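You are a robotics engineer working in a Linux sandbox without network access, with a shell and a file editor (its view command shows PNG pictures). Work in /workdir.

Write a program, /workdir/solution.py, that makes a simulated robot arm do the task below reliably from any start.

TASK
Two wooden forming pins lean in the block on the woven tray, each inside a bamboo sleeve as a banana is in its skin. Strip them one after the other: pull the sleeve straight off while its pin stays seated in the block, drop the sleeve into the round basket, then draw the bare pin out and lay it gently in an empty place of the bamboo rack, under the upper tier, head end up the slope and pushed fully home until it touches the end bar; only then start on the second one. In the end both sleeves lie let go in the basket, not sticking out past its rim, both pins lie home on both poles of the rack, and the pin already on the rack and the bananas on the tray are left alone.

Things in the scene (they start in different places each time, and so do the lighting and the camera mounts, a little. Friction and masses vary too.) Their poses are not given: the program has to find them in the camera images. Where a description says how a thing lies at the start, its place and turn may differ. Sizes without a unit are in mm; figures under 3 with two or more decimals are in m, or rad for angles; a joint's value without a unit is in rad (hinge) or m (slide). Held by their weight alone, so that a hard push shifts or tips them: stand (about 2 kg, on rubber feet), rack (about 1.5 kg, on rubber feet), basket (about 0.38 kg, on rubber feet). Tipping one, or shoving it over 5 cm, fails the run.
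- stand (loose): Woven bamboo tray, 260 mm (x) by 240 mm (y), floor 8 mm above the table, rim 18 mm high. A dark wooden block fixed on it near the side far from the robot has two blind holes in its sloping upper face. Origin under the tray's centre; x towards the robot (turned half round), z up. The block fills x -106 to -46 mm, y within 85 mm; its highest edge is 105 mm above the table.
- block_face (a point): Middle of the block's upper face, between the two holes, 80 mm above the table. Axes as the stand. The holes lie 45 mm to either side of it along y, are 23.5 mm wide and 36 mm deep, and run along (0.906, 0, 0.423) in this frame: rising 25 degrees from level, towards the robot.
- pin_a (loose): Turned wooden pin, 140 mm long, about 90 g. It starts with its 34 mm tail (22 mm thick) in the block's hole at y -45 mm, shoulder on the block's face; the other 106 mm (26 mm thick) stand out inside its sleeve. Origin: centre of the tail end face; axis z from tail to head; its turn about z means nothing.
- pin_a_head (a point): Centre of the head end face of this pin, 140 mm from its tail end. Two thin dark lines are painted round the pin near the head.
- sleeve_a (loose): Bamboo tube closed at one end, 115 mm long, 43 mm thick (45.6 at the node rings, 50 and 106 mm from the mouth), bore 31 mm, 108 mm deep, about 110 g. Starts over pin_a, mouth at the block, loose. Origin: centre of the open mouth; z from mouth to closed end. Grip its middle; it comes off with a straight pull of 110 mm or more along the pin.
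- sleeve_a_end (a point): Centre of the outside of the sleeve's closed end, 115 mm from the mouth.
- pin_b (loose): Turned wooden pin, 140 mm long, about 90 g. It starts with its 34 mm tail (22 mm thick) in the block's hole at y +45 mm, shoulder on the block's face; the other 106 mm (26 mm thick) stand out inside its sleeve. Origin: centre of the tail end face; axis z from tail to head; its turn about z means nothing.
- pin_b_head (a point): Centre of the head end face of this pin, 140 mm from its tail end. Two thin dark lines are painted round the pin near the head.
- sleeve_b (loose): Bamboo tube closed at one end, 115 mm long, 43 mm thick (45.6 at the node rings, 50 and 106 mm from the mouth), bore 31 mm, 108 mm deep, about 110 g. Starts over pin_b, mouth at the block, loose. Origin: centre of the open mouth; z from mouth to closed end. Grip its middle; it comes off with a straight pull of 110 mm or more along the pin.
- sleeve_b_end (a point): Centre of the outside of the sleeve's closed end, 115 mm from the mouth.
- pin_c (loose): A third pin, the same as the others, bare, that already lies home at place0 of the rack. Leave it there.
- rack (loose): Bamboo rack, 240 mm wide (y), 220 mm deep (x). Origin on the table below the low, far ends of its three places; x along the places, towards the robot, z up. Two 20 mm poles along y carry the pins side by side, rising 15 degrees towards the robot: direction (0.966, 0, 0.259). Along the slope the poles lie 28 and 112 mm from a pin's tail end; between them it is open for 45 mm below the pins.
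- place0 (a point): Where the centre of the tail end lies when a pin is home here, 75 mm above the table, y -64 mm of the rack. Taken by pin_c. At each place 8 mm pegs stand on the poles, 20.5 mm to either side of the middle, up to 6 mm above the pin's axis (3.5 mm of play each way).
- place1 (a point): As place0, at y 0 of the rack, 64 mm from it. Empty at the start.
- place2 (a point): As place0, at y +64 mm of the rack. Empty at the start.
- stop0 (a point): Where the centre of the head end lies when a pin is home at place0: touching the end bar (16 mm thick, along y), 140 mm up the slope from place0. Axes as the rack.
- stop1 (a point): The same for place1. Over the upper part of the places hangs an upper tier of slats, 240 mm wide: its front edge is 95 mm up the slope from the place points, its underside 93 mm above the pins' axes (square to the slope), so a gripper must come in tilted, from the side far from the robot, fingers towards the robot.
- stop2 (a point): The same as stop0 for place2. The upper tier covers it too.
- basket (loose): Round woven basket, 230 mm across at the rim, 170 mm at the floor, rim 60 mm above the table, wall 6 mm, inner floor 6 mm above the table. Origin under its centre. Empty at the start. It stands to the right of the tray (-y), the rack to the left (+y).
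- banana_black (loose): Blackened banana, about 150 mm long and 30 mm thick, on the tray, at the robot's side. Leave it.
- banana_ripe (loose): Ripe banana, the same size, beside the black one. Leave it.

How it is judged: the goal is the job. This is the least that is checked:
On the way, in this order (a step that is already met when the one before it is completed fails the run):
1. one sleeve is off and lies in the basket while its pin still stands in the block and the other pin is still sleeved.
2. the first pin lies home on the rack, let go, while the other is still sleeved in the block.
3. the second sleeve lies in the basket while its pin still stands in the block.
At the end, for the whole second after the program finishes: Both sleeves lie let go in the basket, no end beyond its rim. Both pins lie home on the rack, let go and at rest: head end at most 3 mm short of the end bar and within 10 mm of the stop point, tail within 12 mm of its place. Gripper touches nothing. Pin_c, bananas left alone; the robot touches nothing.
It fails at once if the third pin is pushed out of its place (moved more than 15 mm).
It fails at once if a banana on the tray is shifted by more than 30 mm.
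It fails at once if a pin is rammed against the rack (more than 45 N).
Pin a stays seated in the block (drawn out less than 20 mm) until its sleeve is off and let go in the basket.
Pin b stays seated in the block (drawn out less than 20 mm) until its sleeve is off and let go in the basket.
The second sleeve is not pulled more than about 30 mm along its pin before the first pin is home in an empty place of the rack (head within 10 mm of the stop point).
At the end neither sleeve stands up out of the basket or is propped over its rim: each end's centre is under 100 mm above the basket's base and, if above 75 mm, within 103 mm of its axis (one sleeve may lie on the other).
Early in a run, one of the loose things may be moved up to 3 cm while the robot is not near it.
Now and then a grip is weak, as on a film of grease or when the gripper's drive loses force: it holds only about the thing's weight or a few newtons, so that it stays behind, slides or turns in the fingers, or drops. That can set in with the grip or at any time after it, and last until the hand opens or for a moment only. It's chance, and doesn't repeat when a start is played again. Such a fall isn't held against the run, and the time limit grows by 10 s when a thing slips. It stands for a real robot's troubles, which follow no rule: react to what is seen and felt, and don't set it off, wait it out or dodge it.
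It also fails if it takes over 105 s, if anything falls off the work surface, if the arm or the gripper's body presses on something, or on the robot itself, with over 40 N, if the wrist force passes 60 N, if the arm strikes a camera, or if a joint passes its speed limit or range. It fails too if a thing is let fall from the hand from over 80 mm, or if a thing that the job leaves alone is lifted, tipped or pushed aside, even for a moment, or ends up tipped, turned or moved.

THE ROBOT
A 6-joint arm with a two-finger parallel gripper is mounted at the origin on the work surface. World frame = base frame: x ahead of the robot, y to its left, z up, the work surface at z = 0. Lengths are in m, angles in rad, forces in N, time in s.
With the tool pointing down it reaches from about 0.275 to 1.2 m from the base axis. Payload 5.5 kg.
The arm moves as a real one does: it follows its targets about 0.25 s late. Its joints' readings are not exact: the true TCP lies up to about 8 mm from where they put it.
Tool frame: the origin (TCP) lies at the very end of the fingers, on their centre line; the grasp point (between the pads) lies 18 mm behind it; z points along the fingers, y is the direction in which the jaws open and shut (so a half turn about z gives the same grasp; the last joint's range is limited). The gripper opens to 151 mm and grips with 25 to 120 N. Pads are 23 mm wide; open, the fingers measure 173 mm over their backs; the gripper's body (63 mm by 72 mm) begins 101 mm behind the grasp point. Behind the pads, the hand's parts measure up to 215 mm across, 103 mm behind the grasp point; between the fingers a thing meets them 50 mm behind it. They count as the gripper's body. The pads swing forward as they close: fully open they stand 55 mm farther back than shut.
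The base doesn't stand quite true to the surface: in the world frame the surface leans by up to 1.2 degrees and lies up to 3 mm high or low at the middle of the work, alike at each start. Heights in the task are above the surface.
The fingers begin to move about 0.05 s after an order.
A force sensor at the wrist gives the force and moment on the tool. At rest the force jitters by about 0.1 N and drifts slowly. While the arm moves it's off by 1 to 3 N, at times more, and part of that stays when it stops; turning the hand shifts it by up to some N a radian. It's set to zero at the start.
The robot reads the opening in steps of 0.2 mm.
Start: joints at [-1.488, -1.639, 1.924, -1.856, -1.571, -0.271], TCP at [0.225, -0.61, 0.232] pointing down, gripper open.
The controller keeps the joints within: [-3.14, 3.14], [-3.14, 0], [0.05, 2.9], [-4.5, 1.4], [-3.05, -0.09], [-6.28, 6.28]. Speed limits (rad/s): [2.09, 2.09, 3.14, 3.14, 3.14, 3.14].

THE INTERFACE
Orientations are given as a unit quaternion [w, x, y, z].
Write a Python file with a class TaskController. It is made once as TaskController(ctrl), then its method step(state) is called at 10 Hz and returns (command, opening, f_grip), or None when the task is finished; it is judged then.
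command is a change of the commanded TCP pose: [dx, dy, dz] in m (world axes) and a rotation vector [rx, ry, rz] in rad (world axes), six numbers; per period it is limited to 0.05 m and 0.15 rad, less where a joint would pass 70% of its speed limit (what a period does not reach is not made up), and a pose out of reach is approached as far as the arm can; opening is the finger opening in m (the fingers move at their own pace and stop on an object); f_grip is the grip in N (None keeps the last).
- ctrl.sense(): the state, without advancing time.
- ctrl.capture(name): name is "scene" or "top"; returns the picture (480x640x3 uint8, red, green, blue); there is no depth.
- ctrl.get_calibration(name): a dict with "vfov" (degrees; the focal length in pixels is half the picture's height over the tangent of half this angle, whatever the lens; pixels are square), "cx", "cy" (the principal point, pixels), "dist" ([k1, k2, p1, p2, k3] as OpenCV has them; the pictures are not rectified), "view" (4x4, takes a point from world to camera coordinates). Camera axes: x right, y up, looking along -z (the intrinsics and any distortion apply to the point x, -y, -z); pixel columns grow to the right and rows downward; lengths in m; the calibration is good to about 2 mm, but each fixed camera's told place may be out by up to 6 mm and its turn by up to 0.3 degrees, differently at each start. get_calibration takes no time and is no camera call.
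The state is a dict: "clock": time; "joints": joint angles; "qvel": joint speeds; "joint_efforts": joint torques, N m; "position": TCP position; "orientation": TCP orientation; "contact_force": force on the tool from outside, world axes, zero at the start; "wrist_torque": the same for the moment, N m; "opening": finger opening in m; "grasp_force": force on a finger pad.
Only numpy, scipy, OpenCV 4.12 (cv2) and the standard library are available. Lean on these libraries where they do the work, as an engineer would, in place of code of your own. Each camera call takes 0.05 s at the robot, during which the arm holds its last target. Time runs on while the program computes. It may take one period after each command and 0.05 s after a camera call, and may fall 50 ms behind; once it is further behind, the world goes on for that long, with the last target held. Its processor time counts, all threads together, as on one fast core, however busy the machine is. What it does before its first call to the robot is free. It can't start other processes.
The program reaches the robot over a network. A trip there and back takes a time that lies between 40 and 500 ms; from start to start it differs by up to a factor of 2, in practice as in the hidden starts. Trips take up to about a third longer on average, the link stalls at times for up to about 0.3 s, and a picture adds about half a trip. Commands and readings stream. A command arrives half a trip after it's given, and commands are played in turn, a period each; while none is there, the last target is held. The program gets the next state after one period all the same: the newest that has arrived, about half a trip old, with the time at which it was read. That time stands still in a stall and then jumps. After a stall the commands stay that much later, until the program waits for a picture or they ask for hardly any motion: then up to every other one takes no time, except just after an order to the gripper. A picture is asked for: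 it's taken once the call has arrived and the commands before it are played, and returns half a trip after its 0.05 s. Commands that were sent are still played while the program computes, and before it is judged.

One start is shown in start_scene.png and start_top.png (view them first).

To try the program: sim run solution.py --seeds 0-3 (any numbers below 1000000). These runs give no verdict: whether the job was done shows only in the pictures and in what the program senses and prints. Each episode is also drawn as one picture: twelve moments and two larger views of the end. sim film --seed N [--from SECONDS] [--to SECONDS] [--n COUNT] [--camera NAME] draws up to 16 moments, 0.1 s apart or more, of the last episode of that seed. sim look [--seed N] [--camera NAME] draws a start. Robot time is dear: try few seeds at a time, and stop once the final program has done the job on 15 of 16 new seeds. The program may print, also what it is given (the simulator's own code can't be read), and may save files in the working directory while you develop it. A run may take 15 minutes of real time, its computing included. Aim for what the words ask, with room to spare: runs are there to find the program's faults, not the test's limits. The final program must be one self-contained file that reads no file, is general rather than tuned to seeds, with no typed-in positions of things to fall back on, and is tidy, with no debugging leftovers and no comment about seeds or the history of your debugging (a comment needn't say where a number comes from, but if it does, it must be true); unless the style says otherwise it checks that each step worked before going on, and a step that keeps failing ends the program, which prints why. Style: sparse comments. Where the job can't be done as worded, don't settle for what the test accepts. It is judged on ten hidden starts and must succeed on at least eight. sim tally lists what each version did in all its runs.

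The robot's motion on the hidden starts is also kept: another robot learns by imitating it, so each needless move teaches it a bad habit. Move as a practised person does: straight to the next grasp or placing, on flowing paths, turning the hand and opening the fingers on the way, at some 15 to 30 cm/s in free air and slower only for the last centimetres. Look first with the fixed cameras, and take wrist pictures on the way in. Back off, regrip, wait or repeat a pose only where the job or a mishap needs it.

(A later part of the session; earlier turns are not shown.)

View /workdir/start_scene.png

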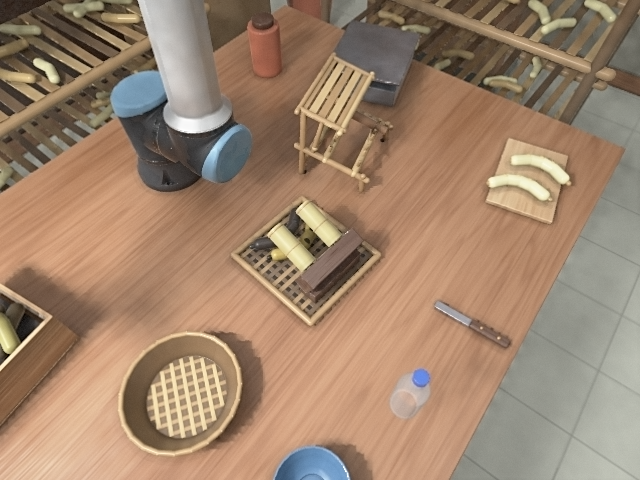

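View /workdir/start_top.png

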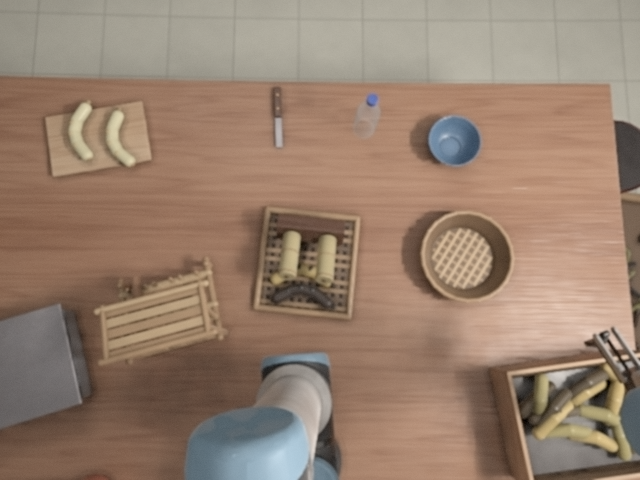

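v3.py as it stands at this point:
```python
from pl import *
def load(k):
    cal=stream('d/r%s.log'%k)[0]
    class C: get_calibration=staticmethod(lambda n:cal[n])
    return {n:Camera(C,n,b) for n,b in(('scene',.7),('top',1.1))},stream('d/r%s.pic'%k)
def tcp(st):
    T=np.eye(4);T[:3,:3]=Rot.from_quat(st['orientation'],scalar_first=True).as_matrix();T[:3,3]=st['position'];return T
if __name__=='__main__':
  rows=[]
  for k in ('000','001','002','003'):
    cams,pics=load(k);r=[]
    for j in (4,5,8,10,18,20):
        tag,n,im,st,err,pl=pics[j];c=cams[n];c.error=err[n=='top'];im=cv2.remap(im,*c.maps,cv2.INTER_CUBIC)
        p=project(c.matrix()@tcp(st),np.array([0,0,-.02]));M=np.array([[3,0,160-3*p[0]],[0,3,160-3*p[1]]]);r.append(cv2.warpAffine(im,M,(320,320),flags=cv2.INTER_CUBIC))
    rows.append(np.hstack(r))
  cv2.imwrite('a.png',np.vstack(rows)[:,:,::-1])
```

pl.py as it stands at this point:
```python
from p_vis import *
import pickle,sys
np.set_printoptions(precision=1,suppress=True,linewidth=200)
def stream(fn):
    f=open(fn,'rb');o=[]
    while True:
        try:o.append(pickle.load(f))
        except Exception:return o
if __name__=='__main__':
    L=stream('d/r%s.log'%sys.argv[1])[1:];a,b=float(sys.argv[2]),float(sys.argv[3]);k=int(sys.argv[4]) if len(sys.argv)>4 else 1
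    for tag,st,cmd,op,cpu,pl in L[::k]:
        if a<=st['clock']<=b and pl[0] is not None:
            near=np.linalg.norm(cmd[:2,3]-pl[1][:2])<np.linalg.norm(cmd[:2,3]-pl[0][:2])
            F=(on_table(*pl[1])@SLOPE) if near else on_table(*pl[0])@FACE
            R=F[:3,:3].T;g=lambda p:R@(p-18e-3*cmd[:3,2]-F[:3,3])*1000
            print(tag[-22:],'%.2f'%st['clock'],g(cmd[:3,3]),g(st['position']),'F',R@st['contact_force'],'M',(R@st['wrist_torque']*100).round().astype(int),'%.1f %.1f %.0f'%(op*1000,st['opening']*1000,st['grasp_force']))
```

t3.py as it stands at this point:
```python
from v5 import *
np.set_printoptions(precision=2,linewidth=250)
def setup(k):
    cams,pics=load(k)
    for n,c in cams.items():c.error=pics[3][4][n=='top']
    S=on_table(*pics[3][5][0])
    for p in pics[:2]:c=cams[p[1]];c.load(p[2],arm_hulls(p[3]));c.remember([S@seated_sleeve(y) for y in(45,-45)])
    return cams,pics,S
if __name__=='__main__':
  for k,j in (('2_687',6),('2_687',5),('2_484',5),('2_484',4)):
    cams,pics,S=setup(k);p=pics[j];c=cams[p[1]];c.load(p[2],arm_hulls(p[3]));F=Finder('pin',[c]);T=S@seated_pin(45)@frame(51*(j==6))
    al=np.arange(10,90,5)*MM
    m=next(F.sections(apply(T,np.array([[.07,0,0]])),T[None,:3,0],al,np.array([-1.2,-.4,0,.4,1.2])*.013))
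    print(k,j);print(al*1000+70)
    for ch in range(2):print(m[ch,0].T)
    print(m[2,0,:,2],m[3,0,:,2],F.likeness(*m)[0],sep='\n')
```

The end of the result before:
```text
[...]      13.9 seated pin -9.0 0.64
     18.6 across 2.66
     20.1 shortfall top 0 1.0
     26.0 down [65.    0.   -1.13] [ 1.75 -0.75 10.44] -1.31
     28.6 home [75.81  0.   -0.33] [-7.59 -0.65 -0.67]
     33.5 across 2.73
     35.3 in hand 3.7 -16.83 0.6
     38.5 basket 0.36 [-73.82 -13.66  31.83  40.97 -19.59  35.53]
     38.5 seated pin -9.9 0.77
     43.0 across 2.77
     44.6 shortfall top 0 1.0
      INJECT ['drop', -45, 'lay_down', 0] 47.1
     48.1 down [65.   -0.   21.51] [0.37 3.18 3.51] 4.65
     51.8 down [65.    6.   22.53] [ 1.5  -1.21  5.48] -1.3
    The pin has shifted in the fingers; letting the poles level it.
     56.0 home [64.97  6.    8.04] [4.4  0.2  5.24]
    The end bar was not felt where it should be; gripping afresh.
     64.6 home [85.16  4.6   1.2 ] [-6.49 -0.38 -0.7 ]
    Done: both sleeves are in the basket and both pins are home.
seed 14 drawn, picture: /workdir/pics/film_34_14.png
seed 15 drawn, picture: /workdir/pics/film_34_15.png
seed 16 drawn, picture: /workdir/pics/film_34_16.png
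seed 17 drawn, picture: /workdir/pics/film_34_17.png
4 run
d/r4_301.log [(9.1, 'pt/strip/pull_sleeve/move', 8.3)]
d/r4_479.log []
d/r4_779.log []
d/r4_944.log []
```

```bash
cd /workdir; cat > v9.py <<'E'
from v3 import *
r=[]
for k in sys.argv[1:]:
    cams,pics=load(k);r.append(np.hstack([p[2] for p in pics[-2:]]))
cv2.imwrite('b.png',np.vstack(r)[:,:,::-1])
E
python3 v9.py 4_944 4_779 4_479; sim film --seed 17 --from 46.5 --to 67.5 --n 12; python3 pl.py 4_301 46.5 52 2 | cut -c10-
```

View /workdir/b.png

View /workdir/pics/film_34_17.png

```text
picture: /workdir/pics/part_1_17.png
k_pin/go/move 46.59 [64.3 67.3 22.8] [41.3 89.7 48.9] F [2.9 1.1 0.8] M [-21 209 -15] 14.0 24.1 35
ck_pin/settle 46.79 [65.  66.8 22. ] [52.9 76.4 35.4] F [ 3.4  1.7 -0.1] M [-13 208 -13] 14.0 24.1 35
ck_pin/settle 46.98 [65.  66.8 22. ] [60.7 70.  26.7] F [ 3.1  2.2 -0.4] M [-13 205 -11] 14.0 24.1 35
ay_down/touch 47.12 [65.  66.8 19.2] [63.4 67.9 23.7] F [3.1 2.1 0.1] M [-11 206 -11] 25.2 24.1 35
ay_down/touch 47.39 [65.  66.8 16.4] [64.8 66.9 22.2] F [3.1 2.3 0.3] M [ -9 208 -10] 25.2 24.1 35
ay_down/touch 47.58 [65.  66.8 13.6] [64.9 66.8 21.9] F [3.1 2.1 0.1] M [ -9 208 -11] 25.2 25.2 13
ay_down/touch 47.79 [65.  66.8 21.5] [65.  66.8 20.2] F [3.5 2.1 1. ] M [-12 186 -11] 25.2 38.0 0
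ay_down/touch 47.99 [65.  66.8 21.5] [65.  66.8 17.7] F [3.3 2.  1.5] M [ -7 188 -11] 25.2 38.0 0
wn/nudge/move 48.18 [65.  69.1 21.9] [65.  66.8 16.3] F [3.8 1.5 3.7] M [-18 136 -22] 25.2 25.4 6
wn/nudge/move 48.39 [65.  72.4 22.4] [65.  66.8 19.9] F [3.1 1.7 0.2] M [ -9 209 -10] 25.2 25.4 6
y_down/settle 48.59 [65.  72.8 22.5] [65.  66.9 21.1] F [3.1 2.1 0.2] M [-10 208  -9] 25.2 25.4 6
y_down/settle 48.78 [65.  72.8 22.5] [65.  68.1 21.6] F [ 3.1  2.1 -0. ] M [-10 208 -11] 25.2 25.4 6
y_down/settle 48.98 [65.  72.8 22.5] [65.1 70.6 22.1] F [ 3.2 -2.9 -0.8] M [-186  228  -64] 25.2 25.4 6
y_down/settle 49.18 [65.  72.8 22.5] [65.2 71.6 22.1] F [ 2.9 -4.8 -1.7] M [-275  241  -95] 25.2 25.4 6
y_down/settle 49.39 [65.  72.8 22.5] [65.2 72.  22.2] F [ 2.7 -5.1 -1.6] M [-270  245  -96] 25.2 25.4 6
y_down/settle 49.59 [65.  72.8 22.5] [65.2 72.1 22.2] F [ 2.6 -5.1 -1.9] M [-271  246  -94] 25.2 25.4 6
y_down/settle 49.78 [65.  72.8 22.5] [65.2 72.1 22.2] F [ 2.8 -5.  -1.9] M [-271  246  -94] 25.2 25.4 6
y_down/settle 49.98 [65.  72.8 22.5] [65.2 72.1 22.2] F [ 2.5 -5.1 -1.9] M [-271  246  -95] 25.2 25.4 6
y_down/settle 50.18 [65.  72.8 22.5] [65.2 72.1 22.2] F [ 2.6 -4.9 -1.8] M [-272  246  -94] 25.2 25.4 6
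y_down/settle 50.38 [65.  72.8 22.5] [65.2 72.1 22.2] F [ 2.9 -5.  -1.8] M [-272  247  -95] 25.2 25.4 6
n/settle/move 50.59 [65.2 72.2 22.2] [65.2 72.1 22.2] F [ 2.6 -5.1 -2.1] M [-271  246  -95] 25.2 25.4 6
n/settle/move 50.78 [65.  72.6 22.4] [65.2 72.1 22.2] F [ 2.7 -5.  -2. ] M [-271  247  -94] 25.2 25.4 6
y_down/settle 50.98 [65.  72.8 22.5] [65.2 72.1 22.2] F [ 2.6 -5.7 -1.6] M [-291  235 -101] 25.2 25.4 6
ay_down/touch 51.19 [65.  72.8 19.7] [65.2 72.4 22.3] F [ 3.4 -5.2 -2. ] M [-284  217 -101] 25.2 25.4 6
ay_down/touch 51.38 [65.  72.8 24. ] [65.1 72.6 22.3] F [ 3.8 -6.  -0.7] M [-301  181 -105] 25.2 25.4 6
ay_down/touch 51.59 [65.  72.8 22.5] [65.  72.7 21. ] F [ 4.8 -7.1  3.6] M [-342   97 -117] 25.2 25.4 7
ay_down/touch 51.78 [65.  72.8 21.7] [65.1 72.7 21.3] F [ 4.3 -5.3 -2.1] M [-282  198 -101] 25.2 25.4 6
ay_down/touch 51.99 [65.  72.8 20.1] [65.1 72.7 22.3] F [ 3.8 -5.3 -1.9] M [-283  207 -101] 25.2 25.4 6
```

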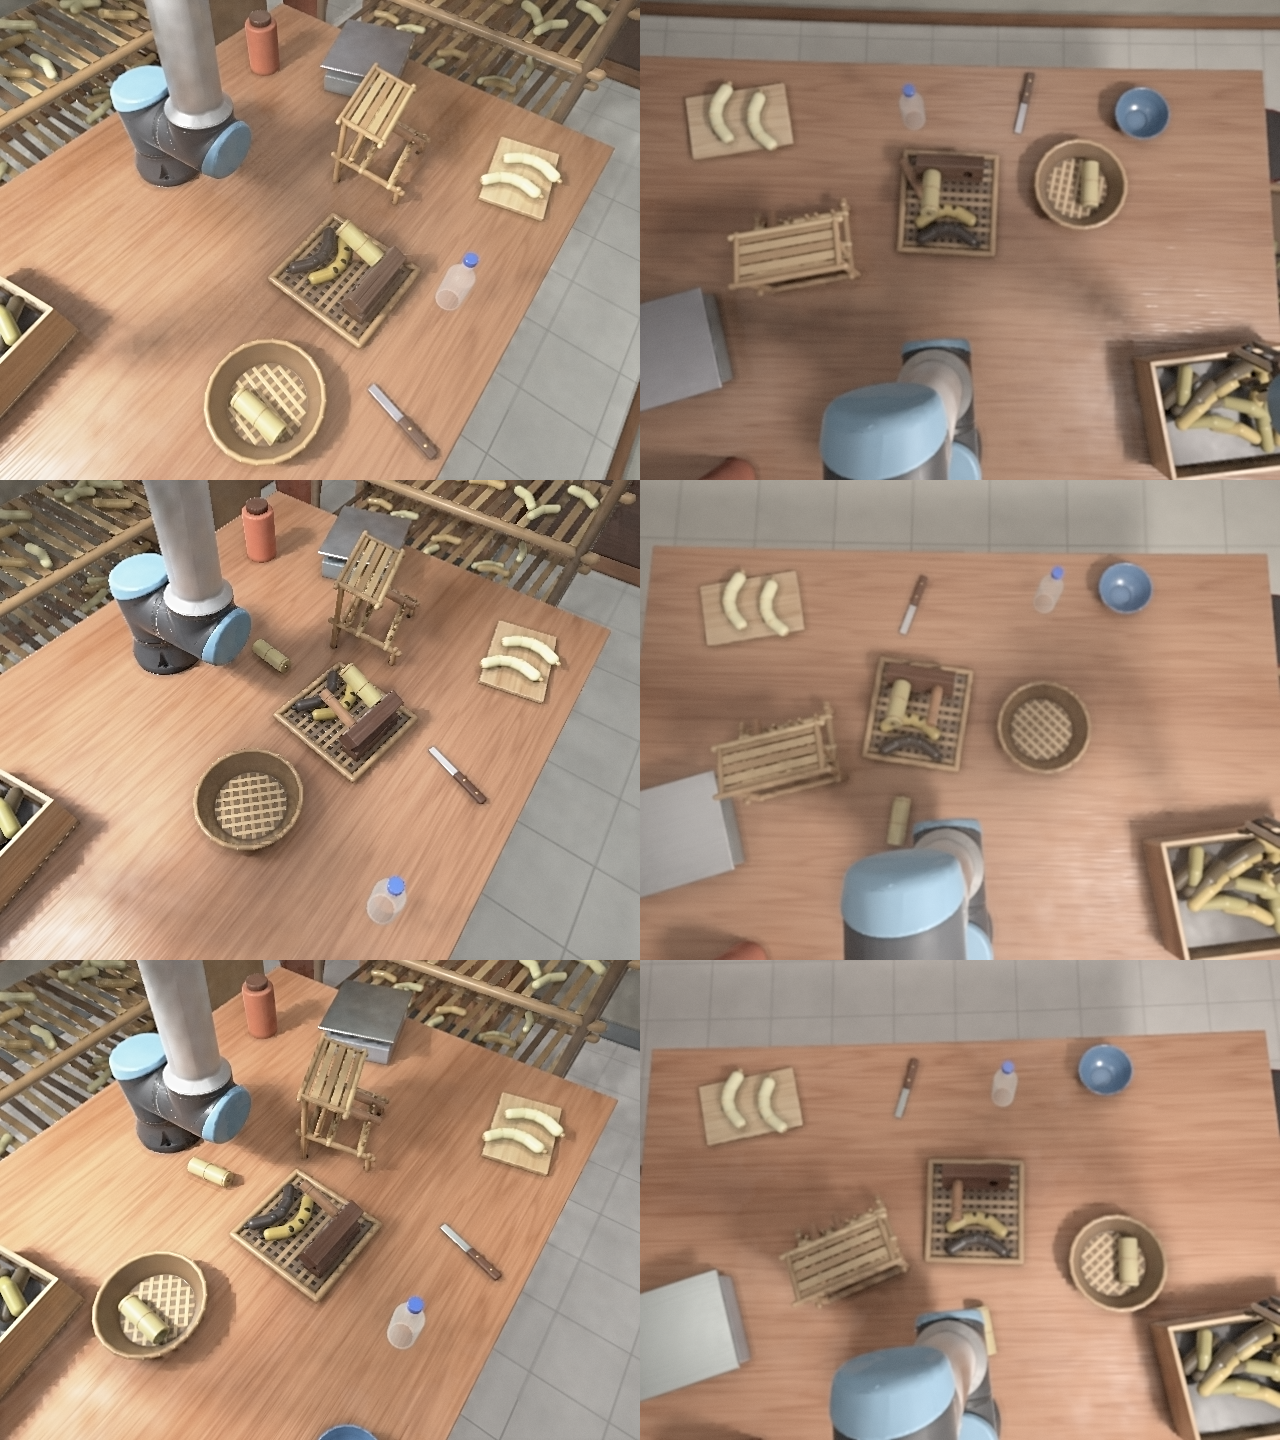

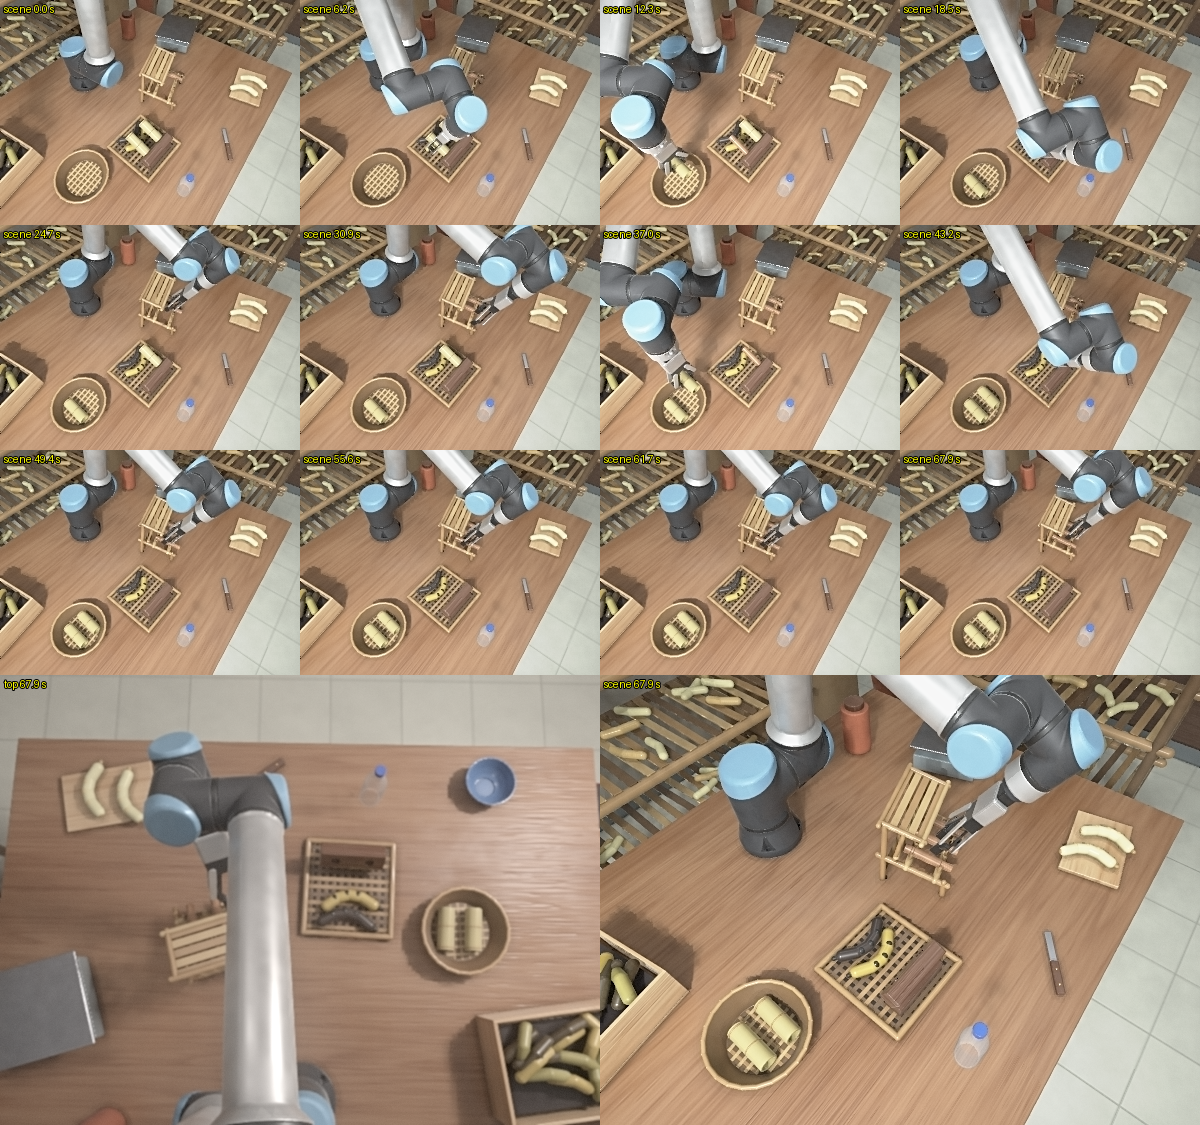

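```bash
cd /workdir; cat > t6.py <<'E'
from t3 import *
for k,js,fr in (('4_301',(3,4,-6,-5),0),('4_779',(-2,-1),1),('4_479',(-2,-1),1),('3_484',(4,),0),('2_247',(-5,),0)):
    cams,pics,S=setup(k);r=[]
    for j in js:
        p=pics[j];c=cams[p[1]];c.load(p[2],arm_hulls(p[3]));F=Finder('sleeve',[c]);m=F.views[0][2]
        col=ramp(m[...,0],.55,.85);g=1-ramp(m[...,0]*m[...,2],1.05,1.35)
        im=cv2.remap(p[2],*c.maps,1);q=project(c.matrix(),p[3]['position'] if not fr else np.array([.25,.05,.02])).astype(int)
        v=np.dstack([col*255,col*g*255,(1-c.free)*120]).astype(np.uint8)
        M=np.array([[1.5,0,120-1.5*q[0]],[0,1.5,120-1.5*q[1]]]);r.append(np.vstack([cv2.warpAffine(a,M,(240,240)) for a in(im,v)]))
    globals().setdefault('R',[]).extend(r)
R+=[R[0]*0]*(10-len(R))
cv2.imwrite('a.png',np.vstack([np.hstack(R[:5]),np.hstack(R[5:])])[:,:,::-1])
E
python3 t6.py
```

View /workdir/a.png

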